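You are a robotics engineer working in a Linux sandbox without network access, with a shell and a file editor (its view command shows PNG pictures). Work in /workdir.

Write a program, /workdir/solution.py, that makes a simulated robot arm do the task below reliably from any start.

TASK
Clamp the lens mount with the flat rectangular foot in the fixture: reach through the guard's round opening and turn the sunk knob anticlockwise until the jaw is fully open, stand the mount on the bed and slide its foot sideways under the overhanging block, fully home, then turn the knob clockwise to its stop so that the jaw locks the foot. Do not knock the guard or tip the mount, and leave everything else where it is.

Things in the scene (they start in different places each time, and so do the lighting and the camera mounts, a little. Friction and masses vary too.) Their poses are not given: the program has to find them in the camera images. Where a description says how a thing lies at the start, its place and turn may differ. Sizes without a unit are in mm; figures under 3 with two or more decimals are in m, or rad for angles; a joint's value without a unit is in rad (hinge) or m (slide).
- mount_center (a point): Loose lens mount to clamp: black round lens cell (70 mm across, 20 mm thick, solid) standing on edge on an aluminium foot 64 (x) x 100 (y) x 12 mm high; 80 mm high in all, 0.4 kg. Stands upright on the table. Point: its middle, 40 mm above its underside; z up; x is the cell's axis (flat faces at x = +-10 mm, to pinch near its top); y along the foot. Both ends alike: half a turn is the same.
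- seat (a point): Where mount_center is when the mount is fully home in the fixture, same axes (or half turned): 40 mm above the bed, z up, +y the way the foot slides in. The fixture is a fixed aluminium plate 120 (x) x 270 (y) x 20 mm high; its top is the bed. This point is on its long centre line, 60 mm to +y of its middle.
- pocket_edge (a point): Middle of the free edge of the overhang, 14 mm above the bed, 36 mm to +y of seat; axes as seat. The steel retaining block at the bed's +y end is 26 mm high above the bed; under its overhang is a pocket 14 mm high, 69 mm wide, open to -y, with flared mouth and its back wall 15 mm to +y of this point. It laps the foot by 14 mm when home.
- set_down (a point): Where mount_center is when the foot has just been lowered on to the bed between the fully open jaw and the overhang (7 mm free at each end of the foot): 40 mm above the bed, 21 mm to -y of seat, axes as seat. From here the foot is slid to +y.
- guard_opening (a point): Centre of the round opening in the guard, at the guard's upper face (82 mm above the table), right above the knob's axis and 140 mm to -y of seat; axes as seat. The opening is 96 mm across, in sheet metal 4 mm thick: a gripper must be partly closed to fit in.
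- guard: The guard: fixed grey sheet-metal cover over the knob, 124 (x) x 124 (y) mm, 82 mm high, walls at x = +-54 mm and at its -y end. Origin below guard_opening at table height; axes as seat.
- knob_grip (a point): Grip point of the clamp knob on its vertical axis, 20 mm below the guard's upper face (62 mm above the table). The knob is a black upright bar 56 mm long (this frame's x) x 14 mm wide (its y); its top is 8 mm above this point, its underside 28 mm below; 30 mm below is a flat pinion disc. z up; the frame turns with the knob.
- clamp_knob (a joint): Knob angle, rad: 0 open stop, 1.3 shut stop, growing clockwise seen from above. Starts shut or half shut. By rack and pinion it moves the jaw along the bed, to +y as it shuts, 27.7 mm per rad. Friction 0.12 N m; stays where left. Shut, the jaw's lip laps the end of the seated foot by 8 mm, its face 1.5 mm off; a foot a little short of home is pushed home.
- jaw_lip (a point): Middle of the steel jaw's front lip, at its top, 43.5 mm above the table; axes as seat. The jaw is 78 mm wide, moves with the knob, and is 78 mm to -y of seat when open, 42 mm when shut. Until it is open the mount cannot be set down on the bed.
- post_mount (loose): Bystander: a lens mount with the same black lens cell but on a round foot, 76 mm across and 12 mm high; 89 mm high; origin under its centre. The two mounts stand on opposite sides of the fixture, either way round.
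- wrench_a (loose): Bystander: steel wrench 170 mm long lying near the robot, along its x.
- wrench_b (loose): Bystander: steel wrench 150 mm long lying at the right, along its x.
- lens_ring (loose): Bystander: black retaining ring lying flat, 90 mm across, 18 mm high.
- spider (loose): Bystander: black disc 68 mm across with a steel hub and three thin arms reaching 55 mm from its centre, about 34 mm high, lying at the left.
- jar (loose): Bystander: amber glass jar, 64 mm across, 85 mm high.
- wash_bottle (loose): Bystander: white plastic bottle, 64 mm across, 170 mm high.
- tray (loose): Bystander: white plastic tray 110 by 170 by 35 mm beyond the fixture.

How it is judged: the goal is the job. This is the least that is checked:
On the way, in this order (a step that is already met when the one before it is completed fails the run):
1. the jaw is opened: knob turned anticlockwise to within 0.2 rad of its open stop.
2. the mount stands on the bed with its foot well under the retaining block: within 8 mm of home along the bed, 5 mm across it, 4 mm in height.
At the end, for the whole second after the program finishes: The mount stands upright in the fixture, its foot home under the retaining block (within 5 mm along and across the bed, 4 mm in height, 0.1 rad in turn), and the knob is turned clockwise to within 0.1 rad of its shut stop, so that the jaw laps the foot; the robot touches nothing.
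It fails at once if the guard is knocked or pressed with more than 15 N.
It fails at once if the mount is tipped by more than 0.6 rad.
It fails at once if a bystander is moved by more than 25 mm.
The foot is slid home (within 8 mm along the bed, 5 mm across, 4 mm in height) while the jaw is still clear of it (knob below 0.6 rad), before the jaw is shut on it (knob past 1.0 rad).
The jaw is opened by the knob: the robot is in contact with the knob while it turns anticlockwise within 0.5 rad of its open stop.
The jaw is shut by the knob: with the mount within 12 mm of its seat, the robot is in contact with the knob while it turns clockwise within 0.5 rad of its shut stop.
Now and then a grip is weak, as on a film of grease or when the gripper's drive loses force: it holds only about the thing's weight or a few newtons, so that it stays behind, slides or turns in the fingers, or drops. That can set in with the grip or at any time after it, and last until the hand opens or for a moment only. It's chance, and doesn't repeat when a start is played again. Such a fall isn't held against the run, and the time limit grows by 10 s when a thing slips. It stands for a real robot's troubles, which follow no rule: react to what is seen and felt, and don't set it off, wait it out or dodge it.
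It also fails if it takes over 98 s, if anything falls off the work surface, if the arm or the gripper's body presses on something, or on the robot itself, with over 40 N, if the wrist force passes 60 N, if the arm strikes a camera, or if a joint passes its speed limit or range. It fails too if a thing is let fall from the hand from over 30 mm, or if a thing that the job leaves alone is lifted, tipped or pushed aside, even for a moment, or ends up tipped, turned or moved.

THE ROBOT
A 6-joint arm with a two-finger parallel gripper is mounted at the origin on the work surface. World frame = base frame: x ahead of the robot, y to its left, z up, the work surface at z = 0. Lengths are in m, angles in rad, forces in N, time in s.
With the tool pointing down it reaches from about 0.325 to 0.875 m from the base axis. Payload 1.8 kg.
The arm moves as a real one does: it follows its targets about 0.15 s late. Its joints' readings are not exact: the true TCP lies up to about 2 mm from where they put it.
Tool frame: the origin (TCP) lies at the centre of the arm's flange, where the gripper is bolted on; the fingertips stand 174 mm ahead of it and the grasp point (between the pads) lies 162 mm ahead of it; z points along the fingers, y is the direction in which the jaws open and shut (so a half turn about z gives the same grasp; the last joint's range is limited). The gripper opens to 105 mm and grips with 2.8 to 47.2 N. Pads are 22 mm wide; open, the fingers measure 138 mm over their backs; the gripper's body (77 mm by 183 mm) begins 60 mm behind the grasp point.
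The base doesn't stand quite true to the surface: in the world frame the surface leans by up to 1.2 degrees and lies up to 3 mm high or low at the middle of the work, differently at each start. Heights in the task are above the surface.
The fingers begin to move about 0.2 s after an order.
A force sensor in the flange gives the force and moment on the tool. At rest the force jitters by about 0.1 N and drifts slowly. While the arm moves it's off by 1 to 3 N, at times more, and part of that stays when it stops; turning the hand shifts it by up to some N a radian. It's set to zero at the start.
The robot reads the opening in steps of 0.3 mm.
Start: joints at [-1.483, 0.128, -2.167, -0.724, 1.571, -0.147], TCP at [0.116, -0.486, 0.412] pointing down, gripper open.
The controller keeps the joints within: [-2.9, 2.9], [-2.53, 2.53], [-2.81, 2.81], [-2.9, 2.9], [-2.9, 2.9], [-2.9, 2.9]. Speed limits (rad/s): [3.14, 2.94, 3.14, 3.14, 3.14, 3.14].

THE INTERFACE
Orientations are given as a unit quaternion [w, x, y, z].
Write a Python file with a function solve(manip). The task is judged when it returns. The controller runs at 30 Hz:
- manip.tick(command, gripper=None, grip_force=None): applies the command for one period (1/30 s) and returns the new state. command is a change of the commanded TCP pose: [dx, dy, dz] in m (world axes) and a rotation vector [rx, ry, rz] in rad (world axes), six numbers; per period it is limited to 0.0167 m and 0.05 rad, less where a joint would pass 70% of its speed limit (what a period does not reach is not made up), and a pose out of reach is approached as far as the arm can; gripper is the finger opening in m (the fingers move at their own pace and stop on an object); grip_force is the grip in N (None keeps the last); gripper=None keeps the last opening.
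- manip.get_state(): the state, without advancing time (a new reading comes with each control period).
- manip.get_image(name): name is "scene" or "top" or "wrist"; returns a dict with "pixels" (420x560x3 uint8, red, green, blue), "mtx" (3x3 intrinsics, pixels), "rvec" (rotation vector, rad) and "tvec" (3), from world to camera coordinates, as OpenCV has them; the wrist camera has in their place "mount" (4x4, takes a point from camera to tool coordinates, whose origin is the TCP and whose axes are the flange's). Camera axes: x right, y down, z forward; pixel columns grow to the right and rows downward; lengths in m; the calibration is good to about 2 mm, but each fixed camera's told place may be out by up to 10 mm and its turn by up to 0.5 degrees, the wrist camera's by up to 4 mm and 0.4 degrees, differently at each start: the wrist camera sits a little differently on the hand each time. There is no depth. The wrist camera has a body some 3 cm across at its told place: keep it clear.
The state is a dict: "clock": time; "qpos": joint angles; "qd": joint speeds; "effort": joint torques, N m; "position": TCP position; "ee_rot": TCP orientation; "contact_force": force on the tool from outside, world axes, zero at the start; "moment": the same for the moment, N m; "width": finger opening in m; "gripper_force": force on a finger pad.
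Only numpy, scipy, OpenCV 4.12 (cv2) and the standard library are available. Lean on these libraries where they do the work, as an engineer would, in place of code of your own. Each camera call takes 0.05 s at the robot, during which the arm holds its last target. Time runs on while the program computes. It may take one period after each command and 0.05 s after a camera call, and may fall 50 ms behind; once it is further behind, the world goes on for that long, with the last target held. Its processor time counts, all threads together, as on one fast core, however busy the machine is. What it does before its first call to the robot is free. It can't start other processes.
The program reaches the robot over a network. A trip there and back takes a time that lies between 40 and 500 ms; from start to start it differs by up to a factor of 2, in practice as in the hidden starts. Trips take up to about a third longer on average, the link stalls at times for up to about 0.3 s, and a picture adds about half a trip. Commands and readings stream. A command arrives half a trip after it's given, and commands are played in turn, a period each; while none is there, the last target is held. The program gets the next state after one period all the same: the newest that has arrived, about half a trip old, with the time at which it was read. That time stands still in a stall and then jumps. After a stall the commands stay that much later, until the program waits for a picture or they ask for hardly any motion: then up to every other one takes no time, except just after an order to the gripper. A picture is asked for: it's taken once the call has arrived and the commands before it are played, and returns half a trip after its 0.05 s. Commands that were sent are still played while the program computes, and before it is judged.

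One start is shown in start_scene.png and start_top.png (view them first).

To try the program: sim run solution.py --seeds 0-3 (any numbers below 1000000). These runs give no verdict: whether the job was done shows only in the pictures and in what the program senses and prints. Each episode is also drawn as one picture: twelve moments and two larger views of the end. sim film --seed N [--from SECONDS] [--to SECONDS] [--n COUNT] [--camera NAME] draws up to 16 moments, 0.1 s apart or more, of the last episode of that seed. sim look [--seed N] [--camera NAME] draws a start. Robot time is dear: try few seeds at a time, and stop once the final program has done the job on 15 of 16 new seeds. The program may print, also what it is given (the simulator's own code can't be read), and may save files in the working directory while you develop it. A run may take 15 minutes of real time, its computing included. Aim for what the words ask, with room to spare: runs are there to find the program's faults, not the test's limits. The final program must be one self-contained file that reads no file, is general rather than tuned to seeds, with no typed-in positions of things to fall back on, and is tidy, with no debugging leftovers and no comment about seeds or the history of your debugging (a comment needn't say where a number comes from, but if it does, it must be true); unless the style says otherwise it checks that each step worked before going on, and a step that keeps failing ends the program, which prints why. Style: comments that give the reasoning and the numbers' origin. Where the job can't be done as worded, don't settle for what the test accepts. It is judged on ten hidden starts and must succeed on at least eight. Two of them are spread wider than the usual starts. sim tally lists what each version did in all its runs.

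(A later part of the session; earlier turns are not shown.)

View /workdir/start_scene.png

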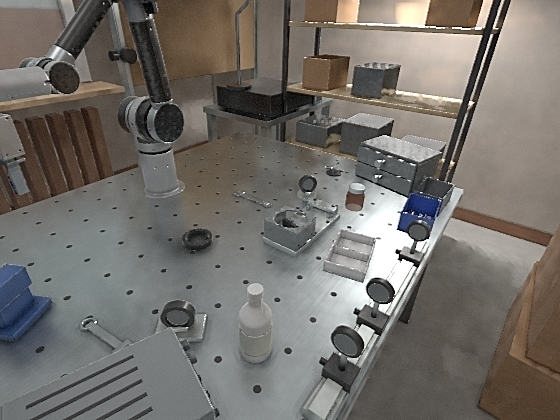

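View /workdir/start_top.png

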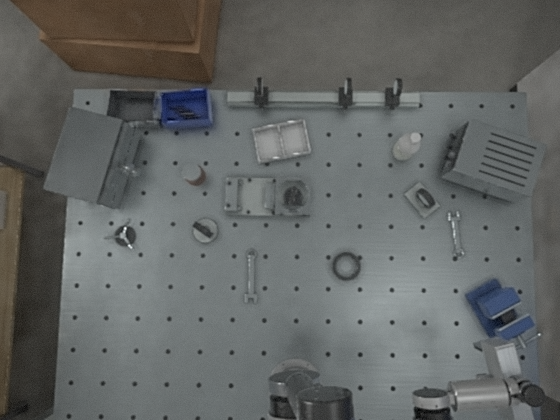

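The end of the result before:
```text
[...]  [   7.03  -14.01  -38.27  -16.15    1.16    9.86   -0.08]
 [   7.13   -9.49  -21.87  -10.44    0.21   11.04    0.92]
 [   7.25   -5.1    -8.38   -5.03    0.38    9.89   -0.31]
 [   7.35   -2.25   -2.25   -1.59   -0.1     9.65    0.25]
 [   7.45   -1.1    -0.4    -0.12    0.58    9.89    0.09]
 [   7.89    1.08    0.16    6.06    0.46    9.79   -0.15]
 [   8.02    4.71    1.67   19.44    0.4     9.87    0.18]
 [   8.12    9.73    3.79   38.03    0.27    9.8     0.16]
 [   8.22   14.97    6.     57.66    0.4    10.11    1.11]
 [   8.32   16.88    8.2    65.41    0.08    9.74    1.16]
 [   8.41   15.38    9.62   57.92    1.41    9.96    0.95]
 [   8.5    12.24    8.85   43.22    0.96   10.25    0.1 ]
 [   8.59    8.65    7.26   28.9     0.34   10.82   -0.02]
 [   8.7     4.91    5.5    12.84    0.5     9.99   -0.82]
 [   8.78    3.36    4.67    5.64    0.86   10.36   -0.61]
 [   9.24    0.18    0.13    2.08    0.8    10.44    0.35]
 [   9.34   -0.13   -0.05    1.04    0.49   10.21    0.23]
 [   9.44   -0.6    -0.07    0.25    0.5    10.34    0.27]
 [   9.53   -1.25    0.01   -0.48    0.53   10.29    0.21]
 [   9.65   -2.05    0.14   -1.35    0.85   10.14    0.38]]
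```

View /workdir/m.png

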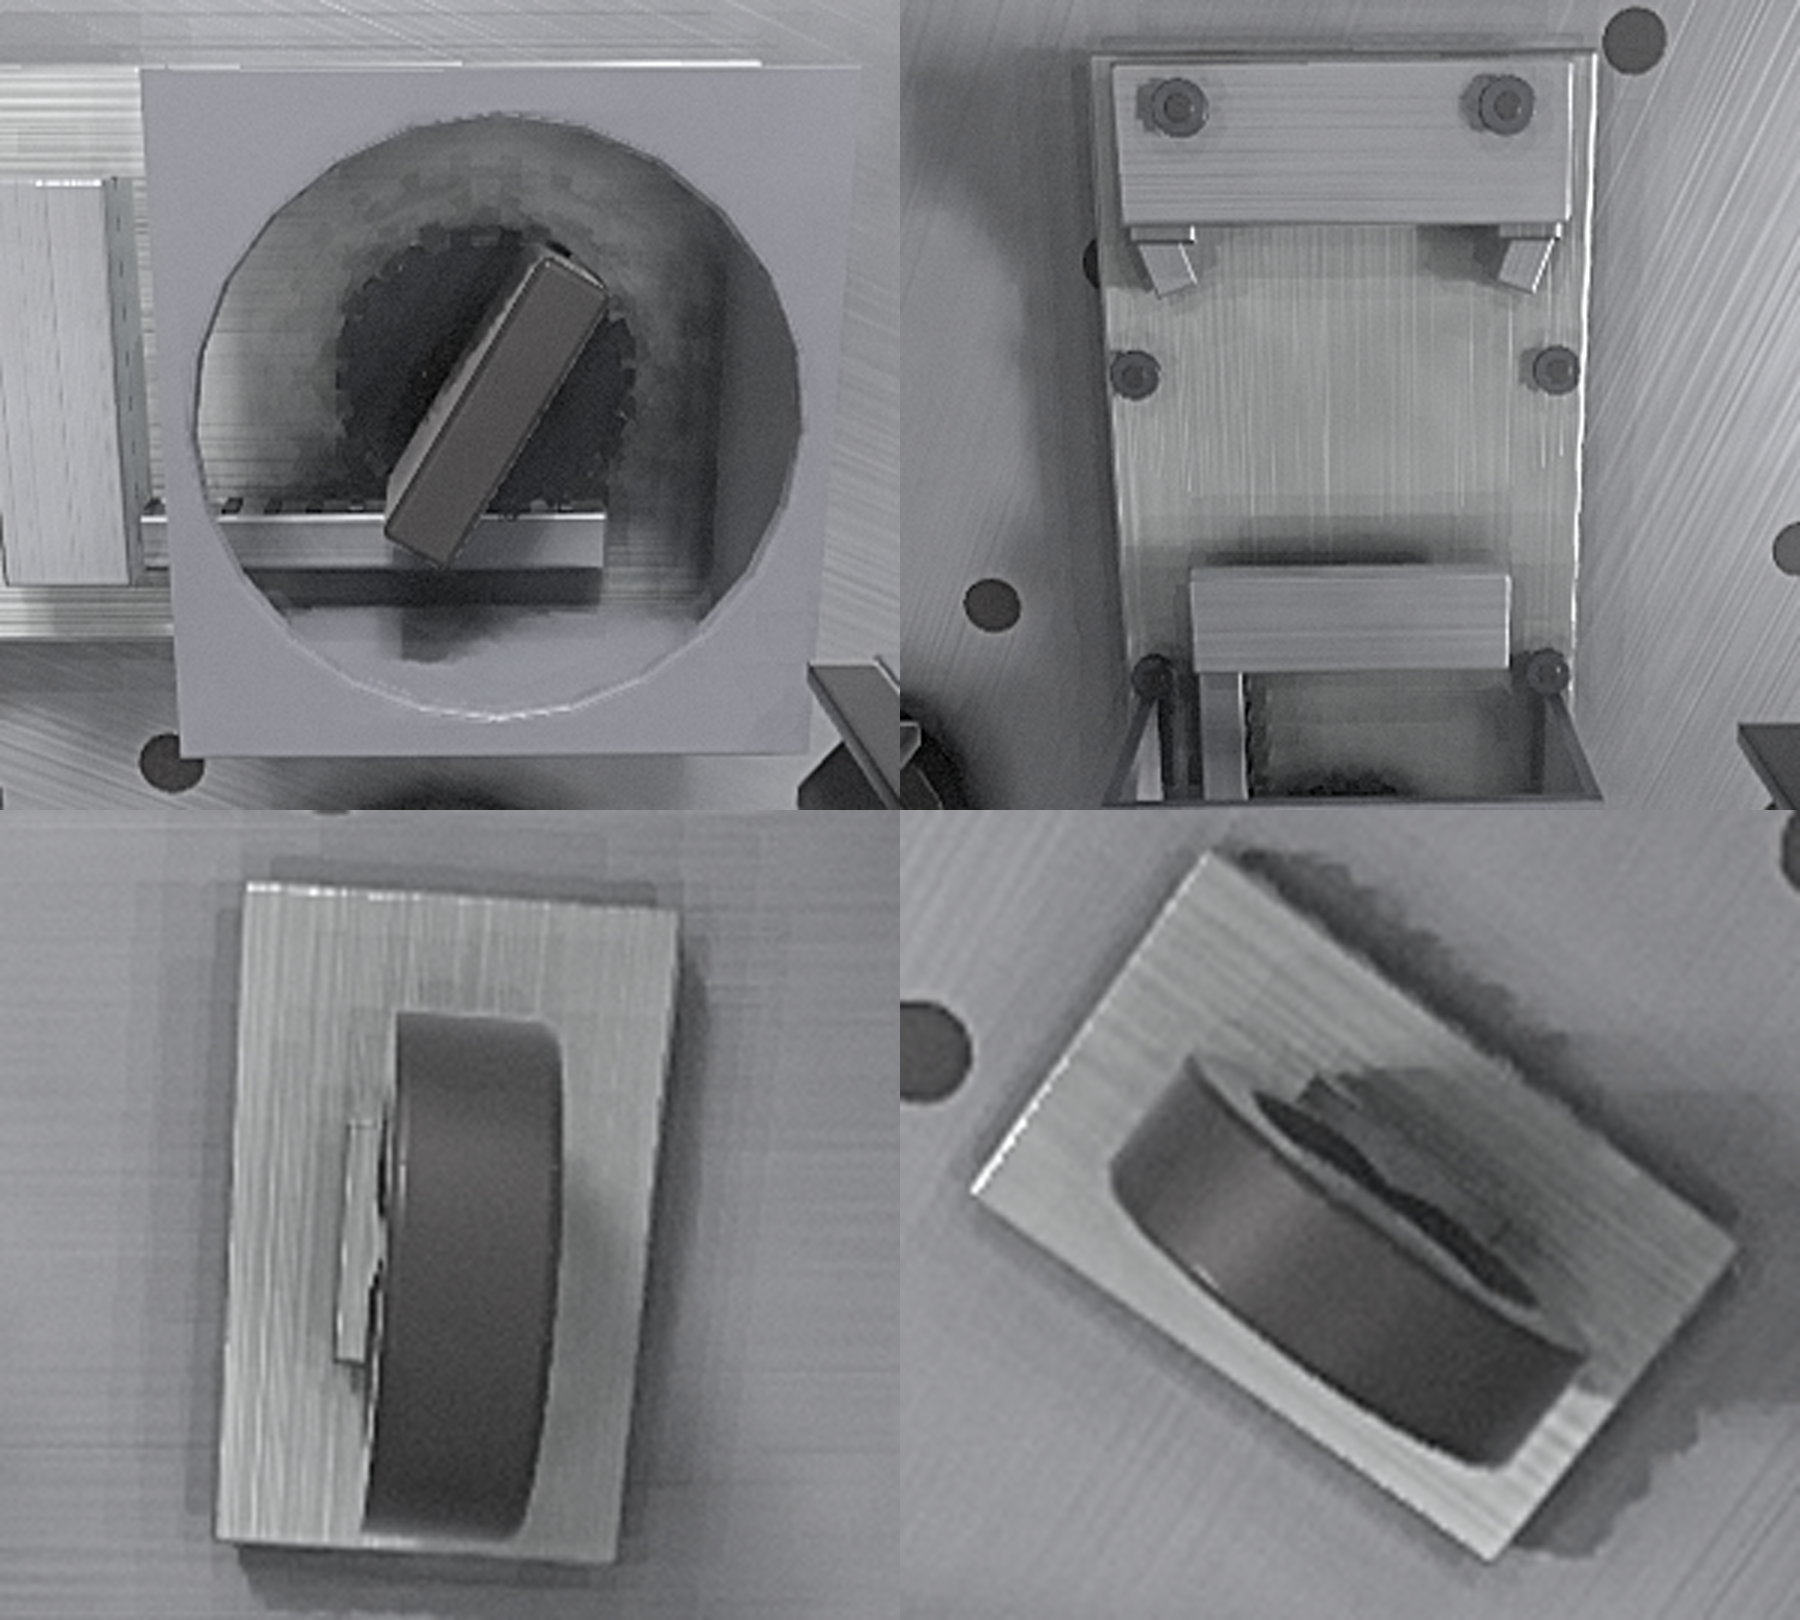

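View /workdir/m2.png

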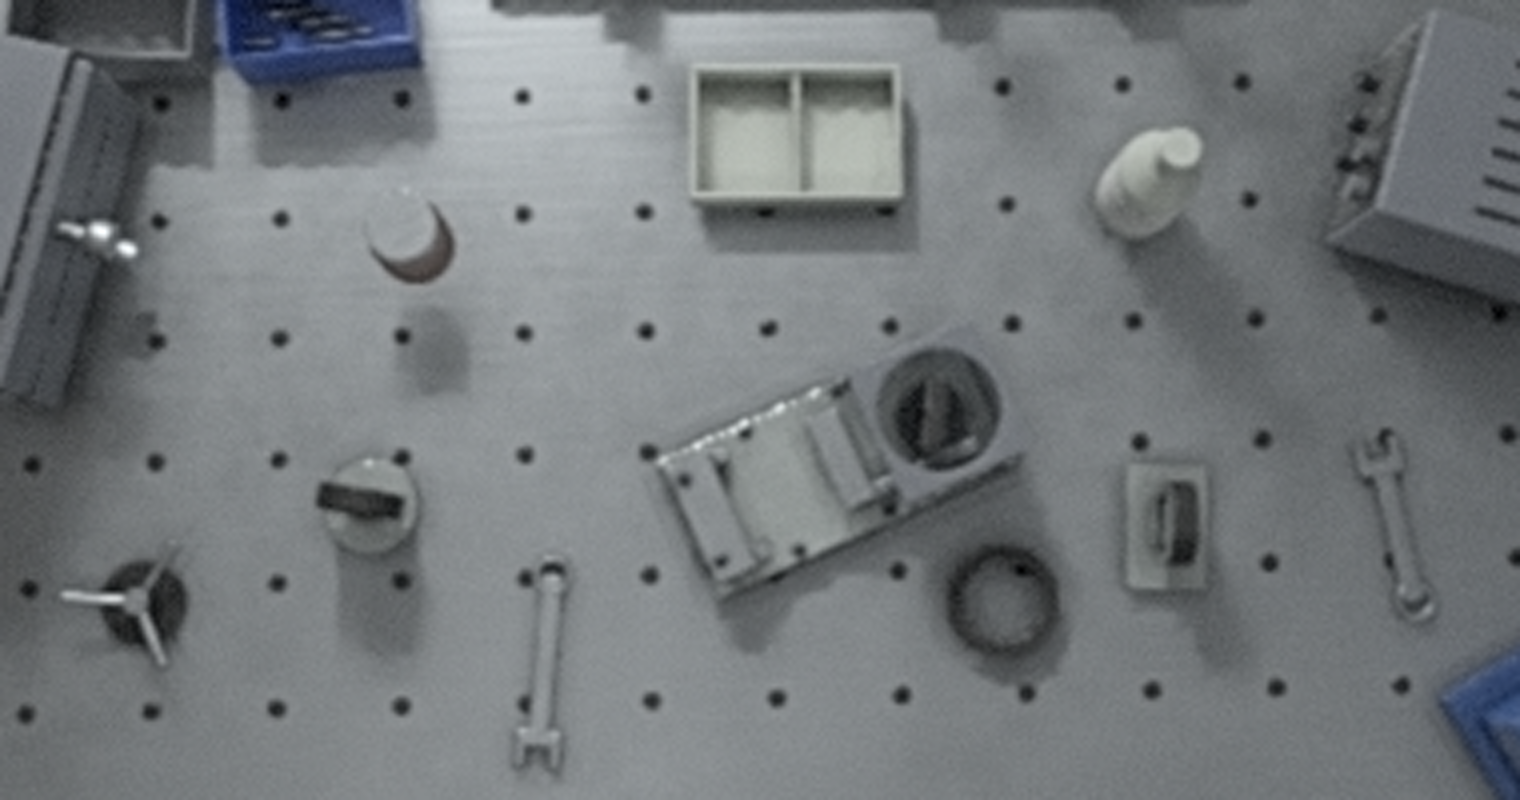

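```bash
cd /workdir; cat > meas.py <<'E'
import cv2,numpy as np,pickle
from scipy.spatial.transform import Rotation as Rot
from scipy.optimize import least_squares
np.set_printoptions(precision=4,suppress=True,linewidth=150)
o,l=pickle.load(open('data/p1.pkl','rb'))
D={x[0]:x for x in o}
def T(p,r=(0,0,0)):
    M=np.eye(4);M[:3,:3]=Rot.from_rotvec(r).as_matrix();M[:3,3]=p;return M
def tool(s): return T(s['position'],Rot.from_quat(s['ee_rot'],scalar_first=True).as_rotvec())
# table holes as independent tie points
obs=[]
for n,(_,im,s) in D.items():
    if 'mount' not in im: continue
    g=cv2.cvtColor(im['pixels'],cv2.COLOR_RGB2GRAY); bg=cv2.medianBlur(g,61)
    cs,_=cv2.findContours((g<0.72*bg).astype(np.uint8),cv2.RETR_EXTERNAL,cv2.CHAIN_APPROX_NONE)
    for c in cs:
        if len(c)<20: continue
        (u,v),(a,b),_=cv2.fitEllipse(c); A=cv2.contourArea(c)
        if abs(A/(np.pi*a*b/4)-1)<.03 and 10<a and b<30 and a/b>.7 and 12<u<548 and 12<v<408:
            C=tool(s)@im['mount']; d=C[:3,:3]@np.linalg.solve(im['mtx'],[u,v,1]); p=C[:3,3]-d*C[2,3]/d[2]
            obs.append((n,u,v,p))
P=np.array([x[3] for x in obs]); print(len(P),P[:12])
off=np.angle(np.exp(2j*np.pi*P[:,:2]/.1).mean(0))/2/np.pi*.1
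G=np.round((P[:,:2]-off)/.1)*.1+off
def res(x,free):
    r=[]
    W=T([.5,0,0])@T(x[:3],x[3:6])@T([-.5,0,0])
    for (n,u,v,p),g in zip(obs,G):
        _,im,s=D[n]; C=tool(s)@im['mount']@T(x[6:9],x[9:12]); q=np.linalg.inv(C)@W@np.r_[g,0,1]; q=q[:2]/q[2]
        q=q*(1+x[12]+x[13]*q@q); r+=list(im['mtx'][:2]@np.r_[q,1]+x[14:16]-[u,v])
    return np.r_[r,x[6:9]/.004*.3,x[9:12]/.007*.3,x[12:]*np.array(free)]
for free in ([1e4]*4,[0,1e4,1e4,1e4],[0,0,1e4,1e4],[0,0,.05,.05]):
    f=least_squares(res,np.zeros(16),args=(free,),loss='soft_l1',f_scale=.5); print(f.x,np.median(abs(f.fun[:-10])),f.cost)
E
python3 meas.py
```

```text
Traceback (most recent call last):
  File "/workdir/meas.py", line 19, in <module>
    if abs(A/(np.pi*a*b/4)-1)<.03 and 10<a and b<30 and a/b>.7 and 12<u<548 and 12<v<408:
           ~^^~~~~~~~~~~~~
ZeroDivisionError: float division by zero
```

```bash
cd /workdir; sed -i 's/if abs(A/if a>1 and abs(A/' meas.py; python3 meas.py
```

```text
71 [[ 0.2964 -0.0961  0.    ]
 [ 0.1946 -0.1964  0.    ]
 [ 0.3979 -0.0973  0.    ]
 [ 0.0916 -0.2977  0.    ]
 [ 0.2969 -0.1972  0.    ]
 [ 0.297  -0.2982  0.    ]
 [ 0.1951 -0.3993  0.    ]
 [ 0.5976 -0.1994  0.    ]
 [ 0.2972 -0.3991  0.    ]
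 [ 0.4984 -0.2988  0.    ]
 [ 0.3983 -0.3989  0.    ]
 [ 0.5977 -0.2991  0.    ]]
[ 0.0022 -0.0004 -0.0034 -0.0009  0.0172 -0.0028  0.0004 -0.0017  0.0025  0.002   0.0006  0.004   0.      0.     -0.      0.    ] 0.19825818886028657 28.88060537362209
[ 0.0022 -0.0004 -0.0037 -0.0009  0.0171 -0.0028  0.0004 -0.0018  0.0025  0.002   0.0006  0.004   0.0011  0.     -0.      0.    ] 0.20103774068903846 28.864137138285628
[ 0.0022 -0.0004 -0.0037 -0.0009  0.0171 -0.0028  0.0004 -0.0018  0.0025  0.002   0.0006  0.004   0.001   0.0002 -0.      0.    ] 0.19762750078263025 28.863869825424224
[ 0.0022 -0.0004 -0.0043 -0.0008  0.0174 -0.0029  0.0004 -0.0017  0.0025 -0.0001  0.0002  0.004   0.0024 -0.0002 -0.2395  1.2598] 0.2059890438607681 28.697157297901303
```

```bash
cd /workdir; cat >> meas.py <<'E'
x=least_squares(res,np.zeros(16),args=([1e4]*4,),loss='soft_l1',f_scale=.5).x
W=T([.5,0,0])@T(x[:3],x[3:6])@T([-.5,0,0])
def cam(n): _,im,s=D[n]; return np.linalg.inv(W)@tool(s)@im['mount']@T(x[6:9],x[9:12]),im['mtx']
def bp(n,u,v,z):
    C,K=cam(n); d=C[:3,:3]@np.linalg.solve(K,[u,v,1]); return C[:3,3]+d*(z-C[2,3])/d[2]
c=np.array([bp('f3',130+(u+.5)/3-.5,50+(v+.5)/3-.5,.082) for u,v in [(139,70),(861,67),(805,753),(181,757)]]); print(c,np.linalg.norm(c-np.roll(c,1,0),axis=1))
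ex=c[0]+c[1]-c[2]-c[3]; yaw=np.arctan2(ex[1],ex[0]); F=T([*c.mean(0)[:2],0],[0,0,yaw])@T([0,.14,0]); print(W@F,yaw)
def rect(n,z):
    C,K=cam(n); X,Y=np.mgrid[.075:-.075:-.00033333,.09:-.21:-.00033333]
    q=np.stack([X,Y,X*0+z,X*0+1],-1)@(K@(np.linalg.inv(C)@F)[:3]).T
    I=cv2.remap(D[n][1]['pixels'][:,:,::-1],(q[...,:2]/q[...,2:]).astype('f4'),None,cv2.INTER_CUBIC)
    for y in range(-200,90,10):
        for xx in range(-70,71,10): cv2.circle(I,((90-y)*3,(75-xx)*3),1,(0,0,255) if y%50 and xx%50 else (0,255,255),-1)
    cv2.putText(I,f'{n} {z}',(5,15),0,.5,(0,255,0)); return I
cv2.imwrite('m.png',np.vstack([np.hstack([rect(a,z),rect(b,z)]) for a,b,z in [('f0','f5',.02),('f2','f5',.046),('f3','f1',.070)]]))
E
python3 meas.py | tail -10
```

View /workdir/m.png

```text
[ 0.0022 -0.0004 -0.0037 -0.0009  0.0171 -0.0028  0.0004 -0.0018  0.0025  0.002   0.0006  0.004   0.001   0.0002 -0.      0.    ] 0.19762750078263025 28.863869825424224
[ 0.0022 -0.0004 -0.0043 -0.0008  0.0174 -0.0029  0.0004 -0.0017  0.0025 -0.0001  0.0002  0.004   0.0024 -0.0002 -0.2395  1.2598] 0.2059890438607681 28.697157297901303
[[ 0.5472 -0.0583  0.082 ]
 [ 0.5889 -0.1562  0.082 ]
 [ 0.4865 -0.1993  0.082 ]
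 [ 0.445  -0.1018  0.082 ]] [0.111  0.1064 0.1111 0.106 ]
[[ 0.9218 -0.3872  0.0172  0.4645]
 [ 0.3873  0.922   0.0009 -0.0003]
 [-0.0162  0.0058  0.9999 -0.0027]
 [ 0.      0.      0.      1.    ]] 0.4005093158354489
```

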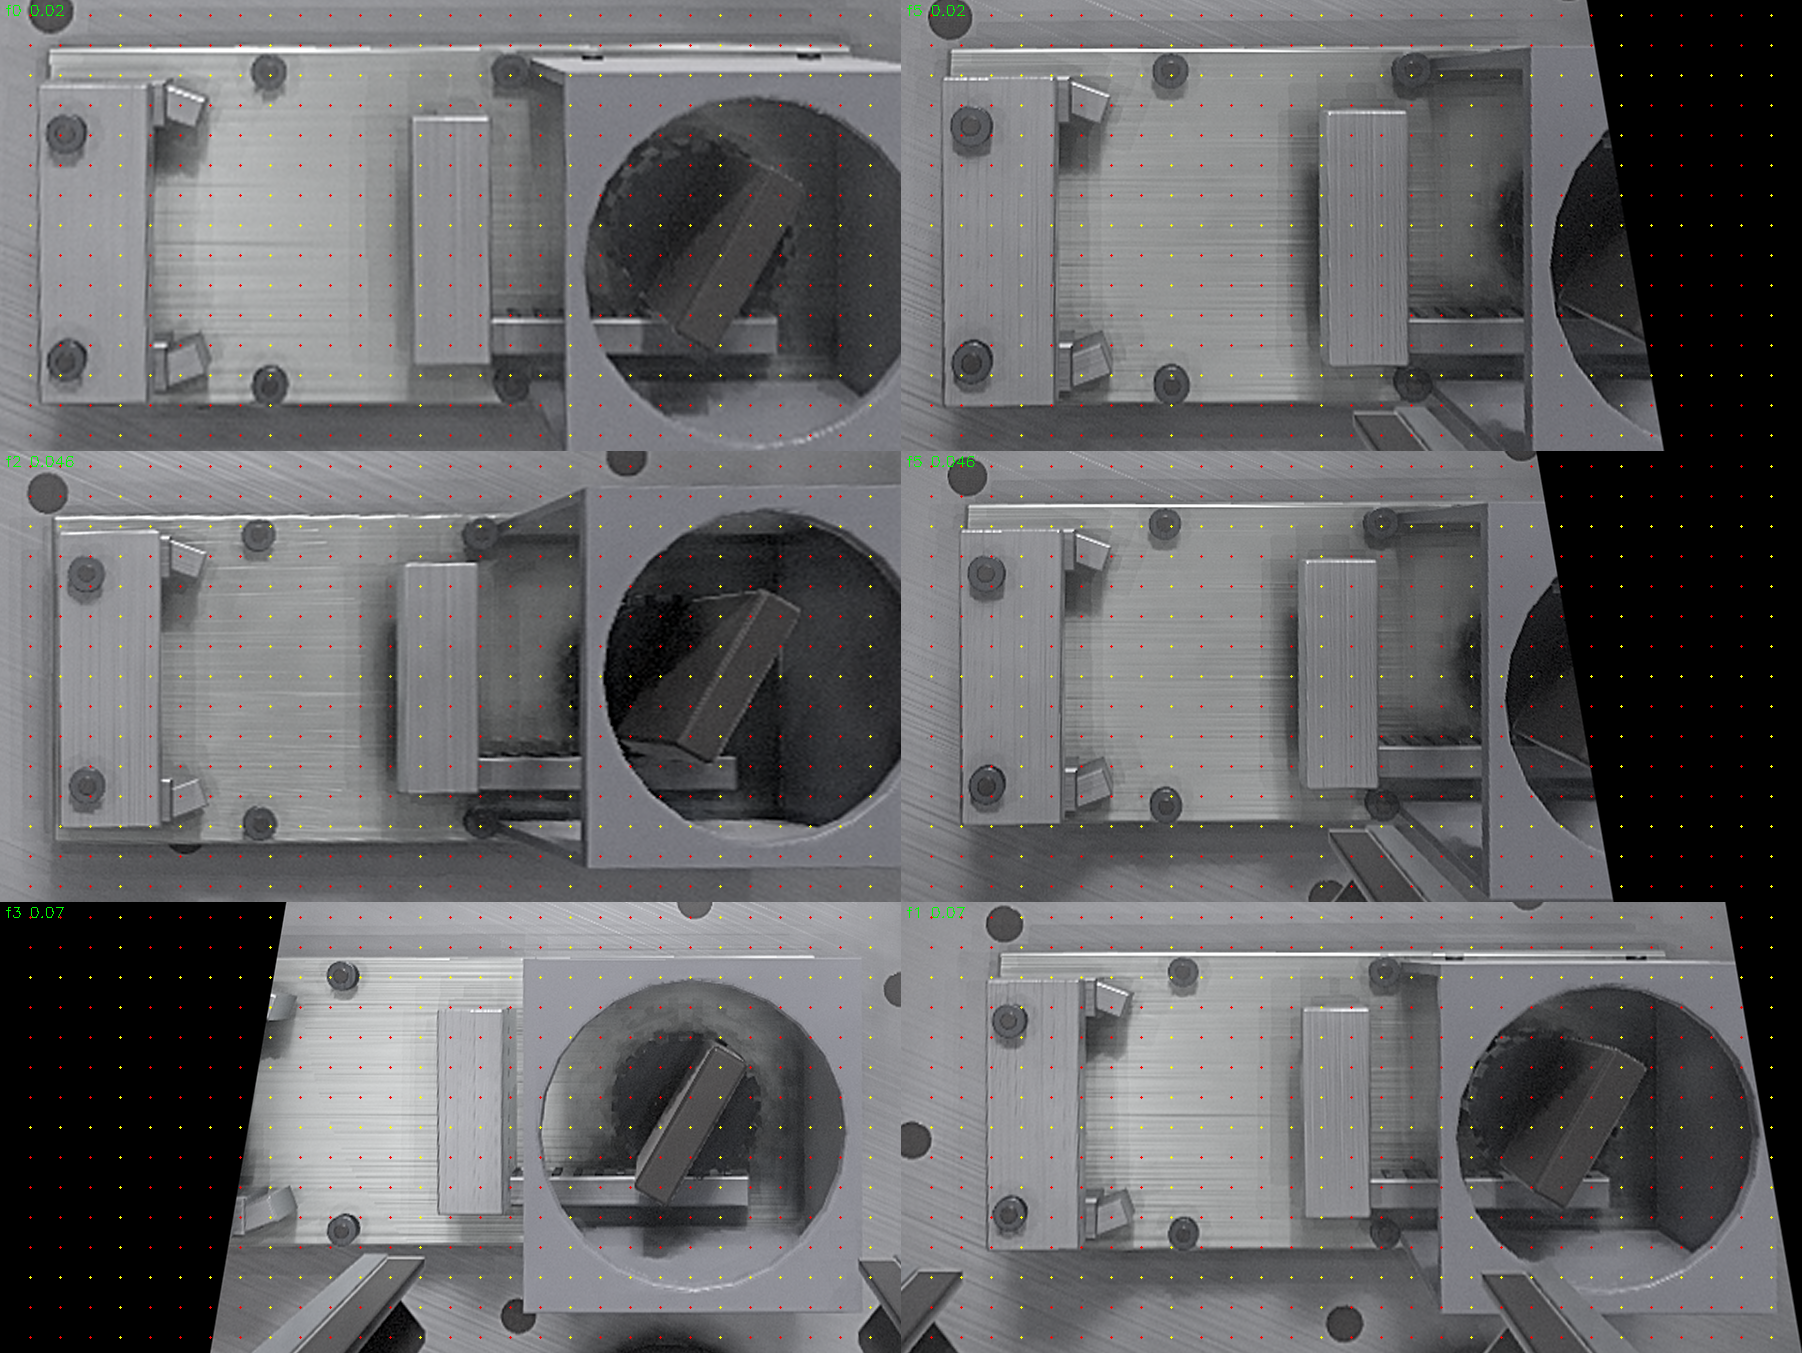

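```bash
cd /workdir; cat > vis.py <<'E'
"""Clamp the lens mount with the rectangular foot in the fixture.

Things are found by matching wire-frame models to image edges: roughly in the top
camera, then to about a millimetre in the wrist camera, whose seat on the hand is
calibrated on the way. Every contact (knob stops, bed, pocket wall) is approached
under a force guard, and every step is checked in a picture and repeated if need be.

Lengths are in m, angles in rad, forces in N. Poses are 4x4 matrices. The fixture's
frame has the seat's axes and lies on the table below the seat; the mount's frame lies
in the middle of its underside.
"""
import cv2
import numpy as np
from numpy.lib.stride_tricks import sliding_window_view
from numpy.linalg import inv, norm
from scipy.optimize import least_squares
from scipy.spatial.transform import Rotation

# From the task description.
BED_Z = 0.020
BLOCK_Z = 0.046
GUARD_Z = 0.082
KNOB_Y = -0.140
KNOB_GRIP_Z = 0.062
KNOB_WIDTH = 0.014
KNOB_OPEN, KNOB_SHUT = 0.0, 1.3
JAW_OPEN_Y, JAW_PER_RAD = -0.078, 0.0277
SET_DOWN_Y = -0.021
CELL_WIDTH = 0.020
GRASP_AHEAD = 0.162
REACH = (0.325, 0.875)
PERIOD = 1 / 30

# Measured in wrist pictures: at the open stop the bar lies 45 degrees off the seat's x.
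BAR_YAW_OPEN = np.pi / 4


class StepFailed(Exception):
    """A step did not work and repeating it is unsafe or has not helped."""


# ---------------------------------------------------------------- geometry

def frame(position=(0, 0, 0), rotvec=(0, 0, 0)):
    pose = np.eye(4)
    pose[:3, :3] = cv2.Rodrigues(np.array(rotvec, float))[0]
    pose[:3, 3] = position
    return pose


def at(x=0.0, y=0.0, z=0.0, yaw=0.0):
    return frame((x, y, z), (0, 0, yaw))


def apply(pose, points):
    return points @ pose[:3, :3].T + pose[:3, 3]


def rotvec_of(pose):
    return Rotation.from_matrix(pose[:3, :3]).as_rotvec()


def yaw_of(pose):
    return np.arctan2(pose[1, 0], pose[0, 0])


def tilt_of(pose):
    return np.arccos(np.clip(pose[2, 2], -1, 1))


def wrap(angle, period=2 * np.pi):
    return (angle + period / 2) % period - period / 2


def hidden(points, eye, boxes):
    """Which points have one of the boxes (low corner, high corner) in their line of sight."""
    blocked = np.zeros(len(points), bool)
    rays = eye - points + 1e-12
    for box in boxes:
        t = (np.array(box)[:, None] - points) / rays
        blocked |= np.maximum(t.min(0).max(1), 0) < np.minimum(t.max(0).min(1), 1)
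    return blocked


# ---------------------------------------------------------------- edge models
# A model takes the camera's place in the thing's frame and gives the edge samples seen
# from there, as rows of point (3), direction (3) and a flag "darker on the left".
# Outlines run anticlockwise seen from above, so their left is their inside.

def outline(corners, dark=False, step=0.005):
    closed = np.vstack([corners, corners[:1]])
    arc = np.r_[0, np.cumsum(norm(np.diff(closed, axis=0), axis=1))]
    count = max(8, round(arc[-1] / step))
    s = (np.arange(count) + 0.5) * arc[-1] / count
    side = np.searchsorted(arc, s) - 1
    along = (closed[side + 1] - closed[side]) / np.diff(arc)[side, None]
    return np.c_[closed[side] + along * (s - arc[side])[:, None], along, np.full(count, dark)]


def rectangle(half_x, y0, y1, z, **options):
    return outline(np.array([(half_x, y0, z), (half_x, y1, z),
                             (-half_x, y1, z), (-half_x, y0, z)]), **options)


ROUND = np.linspace(0, 2 * np.pi, 48, endpoint=False)


def circle(x, y, z, radius, **options):
    return outline(np.c_[np.cos(ROUND), np.sin(ROUND), 0 * ROUND] * radius + (x, y, z), **options)


# The guard's top face, the block's outline and the bolt heads were measured in wrist
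# pictures; the plate and the opening are as described.
FIXTURE_EDGES = np.vstack(
    [rectangle(0.060, -0.195, 0.075, BED_Z, step=0.010),
     rectangle(0.049, 0.036, 0.070, BLOCK_Z, step=0.007),
     rectangle(0.056, KNOB_Y - 0.0535, KNOB_Y + 0.0535, GUARD_Z, step=0.008),
     circle(0, KNOB_Y, GUARD_Z, 0.048, dark=True)]
    + [circle(side * x, y, z, 0.0055, dark=True) for side in (-1, 1)
       for x, y, z in ((0.035, 0.061, 0.049), (0.052, 0.0, 0.023), (0.052, -0.080, 0.023))])
# Solids that hide edges, 1 mm too low so that they do not hide their own tops.
GUARD_BOX = ((-0.056, KNOB_Y - 0.0535, 0), (0.056, KNOB_Y + 0.0535, GUARD_Z - 0.001))
BLOCK_BOX = ((-0.049, 0.036, 0), (0.049, 0.070, BLOCK_Z - 0.001))
BAR_EDGES = rectangle(0.028, -KNOB_WIDTH / 2, KNOB_WIDTH / 2, KNOB_GRIP_Z + 0.008, step=0.003)
# The jaw's top is 26 mm deep (measured); only its front and back tell where it is.
JAW_EDGES = rectangle(0.039, -0.026, 0, 0.0435, step=0.004)
JAW_EDGES = JAW_EDGES[JAW_EDGES[:, 3] != 0]
SQUARE_FOOT = rectangle(0.032, -0.050, 0.050, 0.012)
ROUND_FOOT = circle(0, 0, 0.012, 0.038)


def moved(edges, pose):
    return np.c_[apply(pose, edges[:, :3]), edges[:, 3:6] @ pose[:3, :3].T, edges[:, 6]]


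def fixture_model(eye):
    return FIXTURE_EDGES[~hidden(FIXTURE_EDGES[:, :3], eye, (GUARD_BOX, BLOCK_BOX))]


def knob_pose(angle):
    """The knob's frame, at table height, in the fixture's."""
    return at(y=KNOB_Y, yaw=BAR_YAW_OPEN - angle)


def clamp_model(angle):
    """Knob bar and jaw at a knob angle, for a camera that looks into the opening."""
    bar = moved(BAR_EDGES, knob_pose(angle))
    jaw = moved(JAW_EDGES, at(y=JAW_OPEN_Y + JAW_PER_RAD * angle))
    return lambda eye: np.vstack([bar, jaw[~hidden(jaw[:, :3], eye, [GUARD_BOX])]])


def lens_mount_model(foot, height):
    """The black cell's silhouette and as much of the foot's outline as it leaves in view."""
    rims = np.vstack([np.c_[0 * ROUND + x, 0.035 * np.cos(ROUND), height + 0.035 * (np.sin(ROUND) - 1)]
                      for x in (-CELL_WIDTH / 2, CELL_WIDTH / 2)])

    def model(eye):
        def seen(points):
            return ((points - eye)[:, :2] / (eye - points)[:, 2:]).astype(np.float32)

        hull = rims[cv2.convexHull(seen(rims), returnPoints=False).ravel()]
        cell = outline(hull, dark=True)
        contour = seen(hull)
        free = [cv2.pointPolygonTest(contour, p, False) < 0 for p in seen(foot[:, :3]).tolist()]
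        # Low down the cell is lost in its saddle and its own shadow.
        return np.vstack([cell[cell[:, 2] > 0.025], foot[free]])

    return model


mount_model = lens_mount_model(SQUARE_FOOT, 0.080)
post_mount_model = lens_mount_model(ROUND_FOOT, 0.089)


# ---------------------------------------------------------------- vision

class View:
    """A picture, the camera's pose, and the solids (frame, boxes) that may hide things in it."""

    def __init__(self, image, camera, solids=()):
        # In log brightness an edge is equally strong in light and in shade; the offset
        # keeps the noise of black parts from counting as edges.
        self.grey = np.log(cv2.cvtColor(image["pixels"], cv2.COLOR_RGB2GRAY) + np.float32(20))
        self.mtx = image["mtx"]
        self.camera = camera
        self.solids = list(solids)

    def pixels(self, points):
        """Project points given in camera coordinates."""
        return (points / points[:, 2:]) @ self.mtx[:2].T

    def edges(self, model, pose):
        """The visible samples: points, pixels, image normals (dark to light), dark flags."""
        eye = self.camera[:3, 3]
        samples = model(apply(inv(pose), eye))
        points = samples[:, :3]
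        to_camera = inv(self.camera) @ pose
        uv = self.pixels(apply(to_camera, points))
        along = self.pixels(apply(to_camera, points + 1e-4 * samples[:, 3:6])) - uv
        normals = along[:, ::-1] * (-1, 1) / (norm(along, axis=1, keepdims=True) + 1e-12)
        keep = np.all((uv > 3) & (uv < np.array(self.grey.shape[::-1]) - 4), axis=1)
        for place, boxes in self.solids:
            keep &= ~hidden(apply(inv(place) @ pose, points), apply(inv(place), eye), boxes)
        return points[keep], uv[keep], normals[keep], samples[keep, 6] > 0

    def match(self, model, pose, reach):
        """Seek an image edge within `reach` pixels across each sample.

        Returns the points that found one, the edges' pixels, the normals, and the
        number of samples in view.
        """
        points, uv, normals, dark = self.edges(model, pose)
        if not len(points):
            return points, uv, normals, 0
        across = np.arange(-reach - 1, reach + 1.1, 0.5)
        line = uv[:, None] + across[:, None] * normals[:, None]
        along = (normals[:, ::-1] * (1, -1))[:, None]
        profile = np.mean([cv2.remap(self.grey, (line + k * along).astype(np.float32), None,
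                                     cv2.INTER_CUBIC, borderMode=cv2.BORDER_REPLICATE)
                           for k in (-1.5, -0.5, 0.5, 1.5)], axis=0)
        slope = profile[:, 2:] - profile[:, :-2]
        slope = np.where(dark[:, None], slope, abs(slope))
        before, here, after, across = slope[:, :-2], slope[:, 1:-1], slope[:, 2:], across[2:-2]
        # An edge is a peak of at least 4 % a pixel; near ones are preferred.
        merit = here * ((here >= before) & (here > after) & (here > 0.04)) * np.exp(-(across / reach) ** 2)
        rows = np.flatnonzero(merit.max(1) > 0)
        peak = rows, merit[rows].argmax(1)
        vertex = 0.25 * (before - after)[peak] / (before - 2 * here + after)[peak]
        found = uv[rows] + (across[peak[1]] + vertex)[:, None] * normals[rows]
        return points[rows], found, normals[rows], len(points)


class Search:
    """Scores a model by how well its edges run like the picture's, over many image shifts."""

    BINS = 16

    def __init__(self, view, reach, blur, stride=1):
        self.view, self.reach, self.stride = view, reach, stride
        gy, gx = np.gradient(cv2.GaussianBlur(view.grey, None, blur))
        size = np.hypot(gx, gy) + np.float32(1e-6)
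        # Saturating, so that one glint cannot outvote a whole faint outline.
        strength = 127 * size ** 2 / (size ** 2 + np.float32(0.02 ** 2))
        maps = np.zeros((2, self.BINS, *np.add(size.shape, 2 * reach)), np.int8)
        inner = maps[:, :, reach:reach + size.shape[0], reach:reach + size.shape[1]]
        for k in range(self.BINS):
            angle = np.float32(2 * np.pi * k / self.BINS)
            cos = (gx * np.cos(angle) + gy * np.sin(angle)) / size
            inner[0, k] = strength * (2 * cos * cos - 1)
            inner[1, k] = strength * cos * cos * cos
        self.windows = sliding_window_view(maps, (2 * reach + 1,) * 2, (2, 3))[..., ::stride, ::stride]

    def score(self, model, pose):
        """Best score (1 is perfect) over the shifts, and the pose slid level to that shift."""
        view = self.view
        points, uv, normals, dark = view.edges(model, pose)
        if len(points) < 20:
            return -1.0, pose
        u, v = np.rint(uv).astype(int).T
        bins = np.rint(np.arctan2(normals[:, 1], normals[:, 0]) * self.BINS / (2 * np.pi)).astype(int)
        total = self.windows[dark.astype(int), bins, v, u].sum(0, dtype=np.int32)
        shift = np.array(np.unravel_index(total.argmax(), total.shape))[::-1] * self.stride - self.reach
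        middle = apply(pose, points.mean(0))
        pixel = view.pixels(apply(inv(view.camera), middle[None]))[0] + shift
        eye, ray = view.camera[:3, 3], view.camera[:3, :3] @ inv(view.mtx) @ np.r_[pixel, 1]
        slid = eye + ray * (middle - eye)[2] / ray[2]
        return total.max() / (127 * len(points)), frame(slid - middle) @ pose

    def ranked(self, model, poses):
        return sorted((self.score(model, pose) for pose in poses), key=lambda hit: -hit[0])


def fit(views, model, pose, spread, camera_spread=None):
    """Refine a pose on the edges of several views.

    `spread` is how far the pose is expected to be out (3 shifts, 3 turns, own axes). With
    `camera_spread`, an error of the camera's pose shared by all views is fitted as well.
    Returns the pose, that error, and the share of the samples within a pixel of an edge.
    """
    sigma = np.array(spread if camera_spread is None else (*spread, *camera_spread))

    def unpack(x):
        x = x * sigma
        return pose @ frame(x[:3], x[3:6]), frame(x[6:9], x[9:]) if len(x) > 6 else np.eye(4)

    def misses(x):
        thing, error = unpack(x)
        return np.concatenate([
            ((view.pixels(apply(inv(view.camera @ error) @ thing, points)) - found) * normals).sum(1)
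            for view, (points, found, normals, _) in zip(views, matches)])

    x = np.zeros(len(sigma))
    for reach in (8, 5, 3, 2, 2):
        thing, error = unpack(x)
        matches = [view.match(model, view.camera @ inv(view.camera @ error) @ thing, reach)
                   for view in views]
        # Soft clipping of the misses, so that shadows and brush marks pull little.
        scale = reach / 4
        x = least_squares(lambda x: np.r_[scale * np.arcsinh(misses(x) / scale), x], x,
                          method="lm", ftol=1e-4).x
    support = np.sum(abs(misses(x)) < 1) / max(20, sum(match[3] for match in matches))
    return *unpack(x), support


def fixed_view(image):
    return View(image, inv(frame(image["tvec"], image["rvec"])))


def scan(view, model, yaws):
    """Distinct matches (score, pose) within the arm's reach in the top view, best first."""
    # At some 3 mm a pixel, shifts of 36 pixels cover a 0.2 m tile, within which a
    # thing's look hardly changes.
    tiles = [(x, y) for x in np.arange(0.3, 0.8, 0.2) for y in np.arange(-0.5, 0.6, 0.2)]
    hits = Search(view, 36, 0.9, 2).ranked(model, [at(x, y, 0, yaw) for x, y in tiles for yaw in yaws])
    close = Search(view, 3, 0.6)
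    found = []
    for _, pose in hits:
        in_reach = REACH[0] - 0.03 < norm(pose[:2, 3]) < REACH[1]
        if in_reach and all(norm((pose - other)[:2, 3]) > 0.04 for _, other in found):
            found.append(close.ranked(model, [pose @ at(yaw=a) for a in np.arange(-0.15, 0.16, 0.025)])[0])
            if len(found) == 6:
                break
    return sorted(found, key=lambda hit: -hit[0])
E
for s in $(seq 7 30); do sim look --seed $s --camera top >/dev/null; done; ls pics | wc -l
cat > t1.py <<'E'
from vis import *
import pickle,time
np.set_printoptions(precision=3,suppress=True,linewidth=170)
o,l=pickle.load(open('data/p1.pkl','rb')); top=o[0][1]
out=[]
for i in list(range(1,7))+list(range(9,33)):
    B=cv2.imread(f'pics/look_{i}.png'); v=fixed_view(dict(top,pixels=B[:,:,::-1].copy()))
    t=time.process_time()
    f=scan(v,fixture_model,np.arange(-np.pi,np.pi,.08)); t1=time.process_time(); m=scan(v,mount_model,np.arange(0,np.pi,.15)); t2=time.process_time()
    c=Search(v,5,.6)
    ps=[c.ranked(post_mount_model,[p@at(yaw=a) for a in np.arange(-.3,.31,.1)])[0][0] for s,p in m[:3]]
    print(i,'%.2f %.2f'%(t1-t,t2-t1),np.array([x[0] for x in f[:2]]),f[0][1][:2,3],'%.2f'%yaw_of(f[0][1]),'|',np.array([x[0] for x in m[:3]]),np.array(ps),m[0][1][:2,3])
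    B=cv2.resize(B,None,fx=1,fy=1)
    for mod,p,col in((fixture_model,f[0][1],(0,0,255)),(mount_model,m[0][1],(0,255,0))):
        for u,w in np.rint(v.edges(mod,p)[1]).astype(int): B[w,u]=col
    out.append(B[100:320,110:490])
cv2.imwrite('m.png',np.vstack([np.hstack(out[k:k+5]) for k in range(0,30,5)]))
E
python3 t1.py
```

View /workdir/m.png

```text
33
1 0.55 0.13 [0.678 0.405] [0.457 0.016] 0.43 | [0.759 0.483 0.449] [0.551 0.422 0.249] [ 0.424 -0.297]
2 0.53 0.13 [0.64  0.377] [0.477 0.035] -0.40 | [0.812 0.512 0.479] [0.624 0.757 0.43 ] [ 0.36  -0.262]
3 0.54 0.13 [0.581 0.296] [ 0.6   -0.034] 0.03 | [0.812 0.427 0.425] [0.554 0.601 0.312] [ 0.511 -0.374]
4 0.53 0.13 [0.523 0.309] [0.561 0.027] -0.42 | [0.819 0.426 0.421] [0.653 0.498 0.37 ] [ 0.501 -0.275]
5 0.54 0.14 [0.553 0.333] [0.545 0.008] -0.21 | [0.799 0.5   0.471] [0.562 0.344 0.599] [0.429 0.246]
6 0.57 0.15 [0.552 0.322] [0.521 0.049] -0.16 | [0.775 0.477 0.424] [0.591 0.737 0.376] [0.547 0.252]
9 0.58 0.14 [0.683 0.379] [0.517 0.178] -0.29 | [0.83  0.453 0.407] [0.584 0.791 0.48 ] [ 0.416 -0.372]
10 0.55 0.14 [0.532 0.316] [0.596 0.077] 0.22 | [0.852 0.459 0.459] [0.55  0.704 0.358] [0.556 0.361]
11 0.55 0.14 [0.625 0.34 ] [0.536 0.137] 0.25 | [0.687 0.49  0.466] [0.51  0.443 0.648] [0.43  0.329]
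12 0.54 0.14 [0.598 0.304] [0.624 0.136] -0.37 | [0.856 0.446 0.434] [0.683 0.303 0.757] [ 0.422 -0.227]
13 0.57 0.15 [0.582 0.347] [ 0.457 -0.055] -0.42 | [0.626 0.431 0.428] [0.563 0.474 0.507] [0.582 0.354]
14 0.57 0.14 [0.641 0.405] [0.647 0.19 ] -0.32 | [0.813 0.489 0.469] [0.677 0.443 0.258] [ 0.653 -0.189]
15 0.56 0.14 [0.536 0.326] [0.56  0.121] -0.24 | [0.732 0.512 0.46 ] [0.548 0.278 0.338] [ 0.666 -0.205]
16 0.56 0.14 [0.703 0.428] [0.66  0.053] 0.30 | [0.752 0.491 0.472] [0.625 0.597 0.457] [0.573 0.437]
17 0.56 0.14 [0.525 0.299] [0.671 0.11 ] -0.45 | [0.651 0.463 0.448] [0.584 0.293 0.282] [0.445 0.268]
18 0.56 0.14 [0.614 0.386] [0.633 0.123] -0.13 | [0.799 0.508 0.498] [0.56  0.269 0.547] [ 0.555 -0.261]
19 0.57 0.14 [0.672 0.4  ] [0.543 0.058] -0.16 | [0.894 0.495 0.449] [0.587 0.333 0.827] [0.46  0.221]
20 0.58 0.14 [0.619 0.426] [0.571 0.045] -0.42 | [0.708 0.509 0.468] [0.471 0.763 0.34 ] [0.512 0.402]
21 0.57 0.14 [0.613 0.323] [0.584 0.052] -0.42 | [0.878 0.455 0.444] [0.549 0.296 0.33 ] [0.537 0.364]
22 0.56 0.14 [0.608 0.363] [0.586 0.027] 0.00 | [0.798 0.487 0.472] [0.66  0.521 0.739] [0.617 0.322]
23 0.57 0.14 [0.649 0.35 ] [ 0.486 -0.018] -0.40 | [0.75  0.511 0.454] [0.607 0.501 0.253] [0.537 0.361]
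24 0.57 0.14 [0.675 0.371] [0.537 0.049] 0.14 | [0.777 0.555 0.514] [0.627 0.553 0.407] [0.506 0.459]
25 0.56 0.14 [0.565 0.329] [0.603 0.199] -0.40 | [0.782 0.456 0.432] [0.581 0.737 0.247] [ 0.439 -0.332]
26 0.57 0.14 [0.619 0.361] [0.611 0.117] -0.05 | [0.762 0.448 0.415] [0.603 0.596 0.602] [ 0.472 -0.416]
27 0.56 0.14 [0.663 0.389] [0.576 0.124] -0.10 | [0.736 0.525 0.483] [0.613 0.311 0.533] [ 0.581 -0.356]
28 0.55 0.13 [0.566 0.348] [0.582 0.134] 0.14 | [0.726 0.458 0.452] [0.554 0.557 0.47 ] [0.622 0.386]
29 0.53 0.13 [0.608 0.312] [0.652 0.133] -0.18 | [0.65  0.449 0.439] [0.541 0.693 0.438] [ 0.407 -0.387]
30 0.53 0.13 [0.524 0.309] [0.633 0.105] -0.45 | [0.883 0.462 0.431] [0.565 0.807 0.403] [ 0.383 -0.27 ]
31 0.53 0.13 [0.475 0.337] [0.479 0.154] -0.24 | [0.801 0.459 0.437] [0.571 0.389 0.797] [ 0.336 -0.365]
32 0.53 0.13 [0.663 0.363] [0.458 0.051] 0.08 | [0.738 0.515 0.488] [0.572 0.276 0.476] [0.501 0.361]
```

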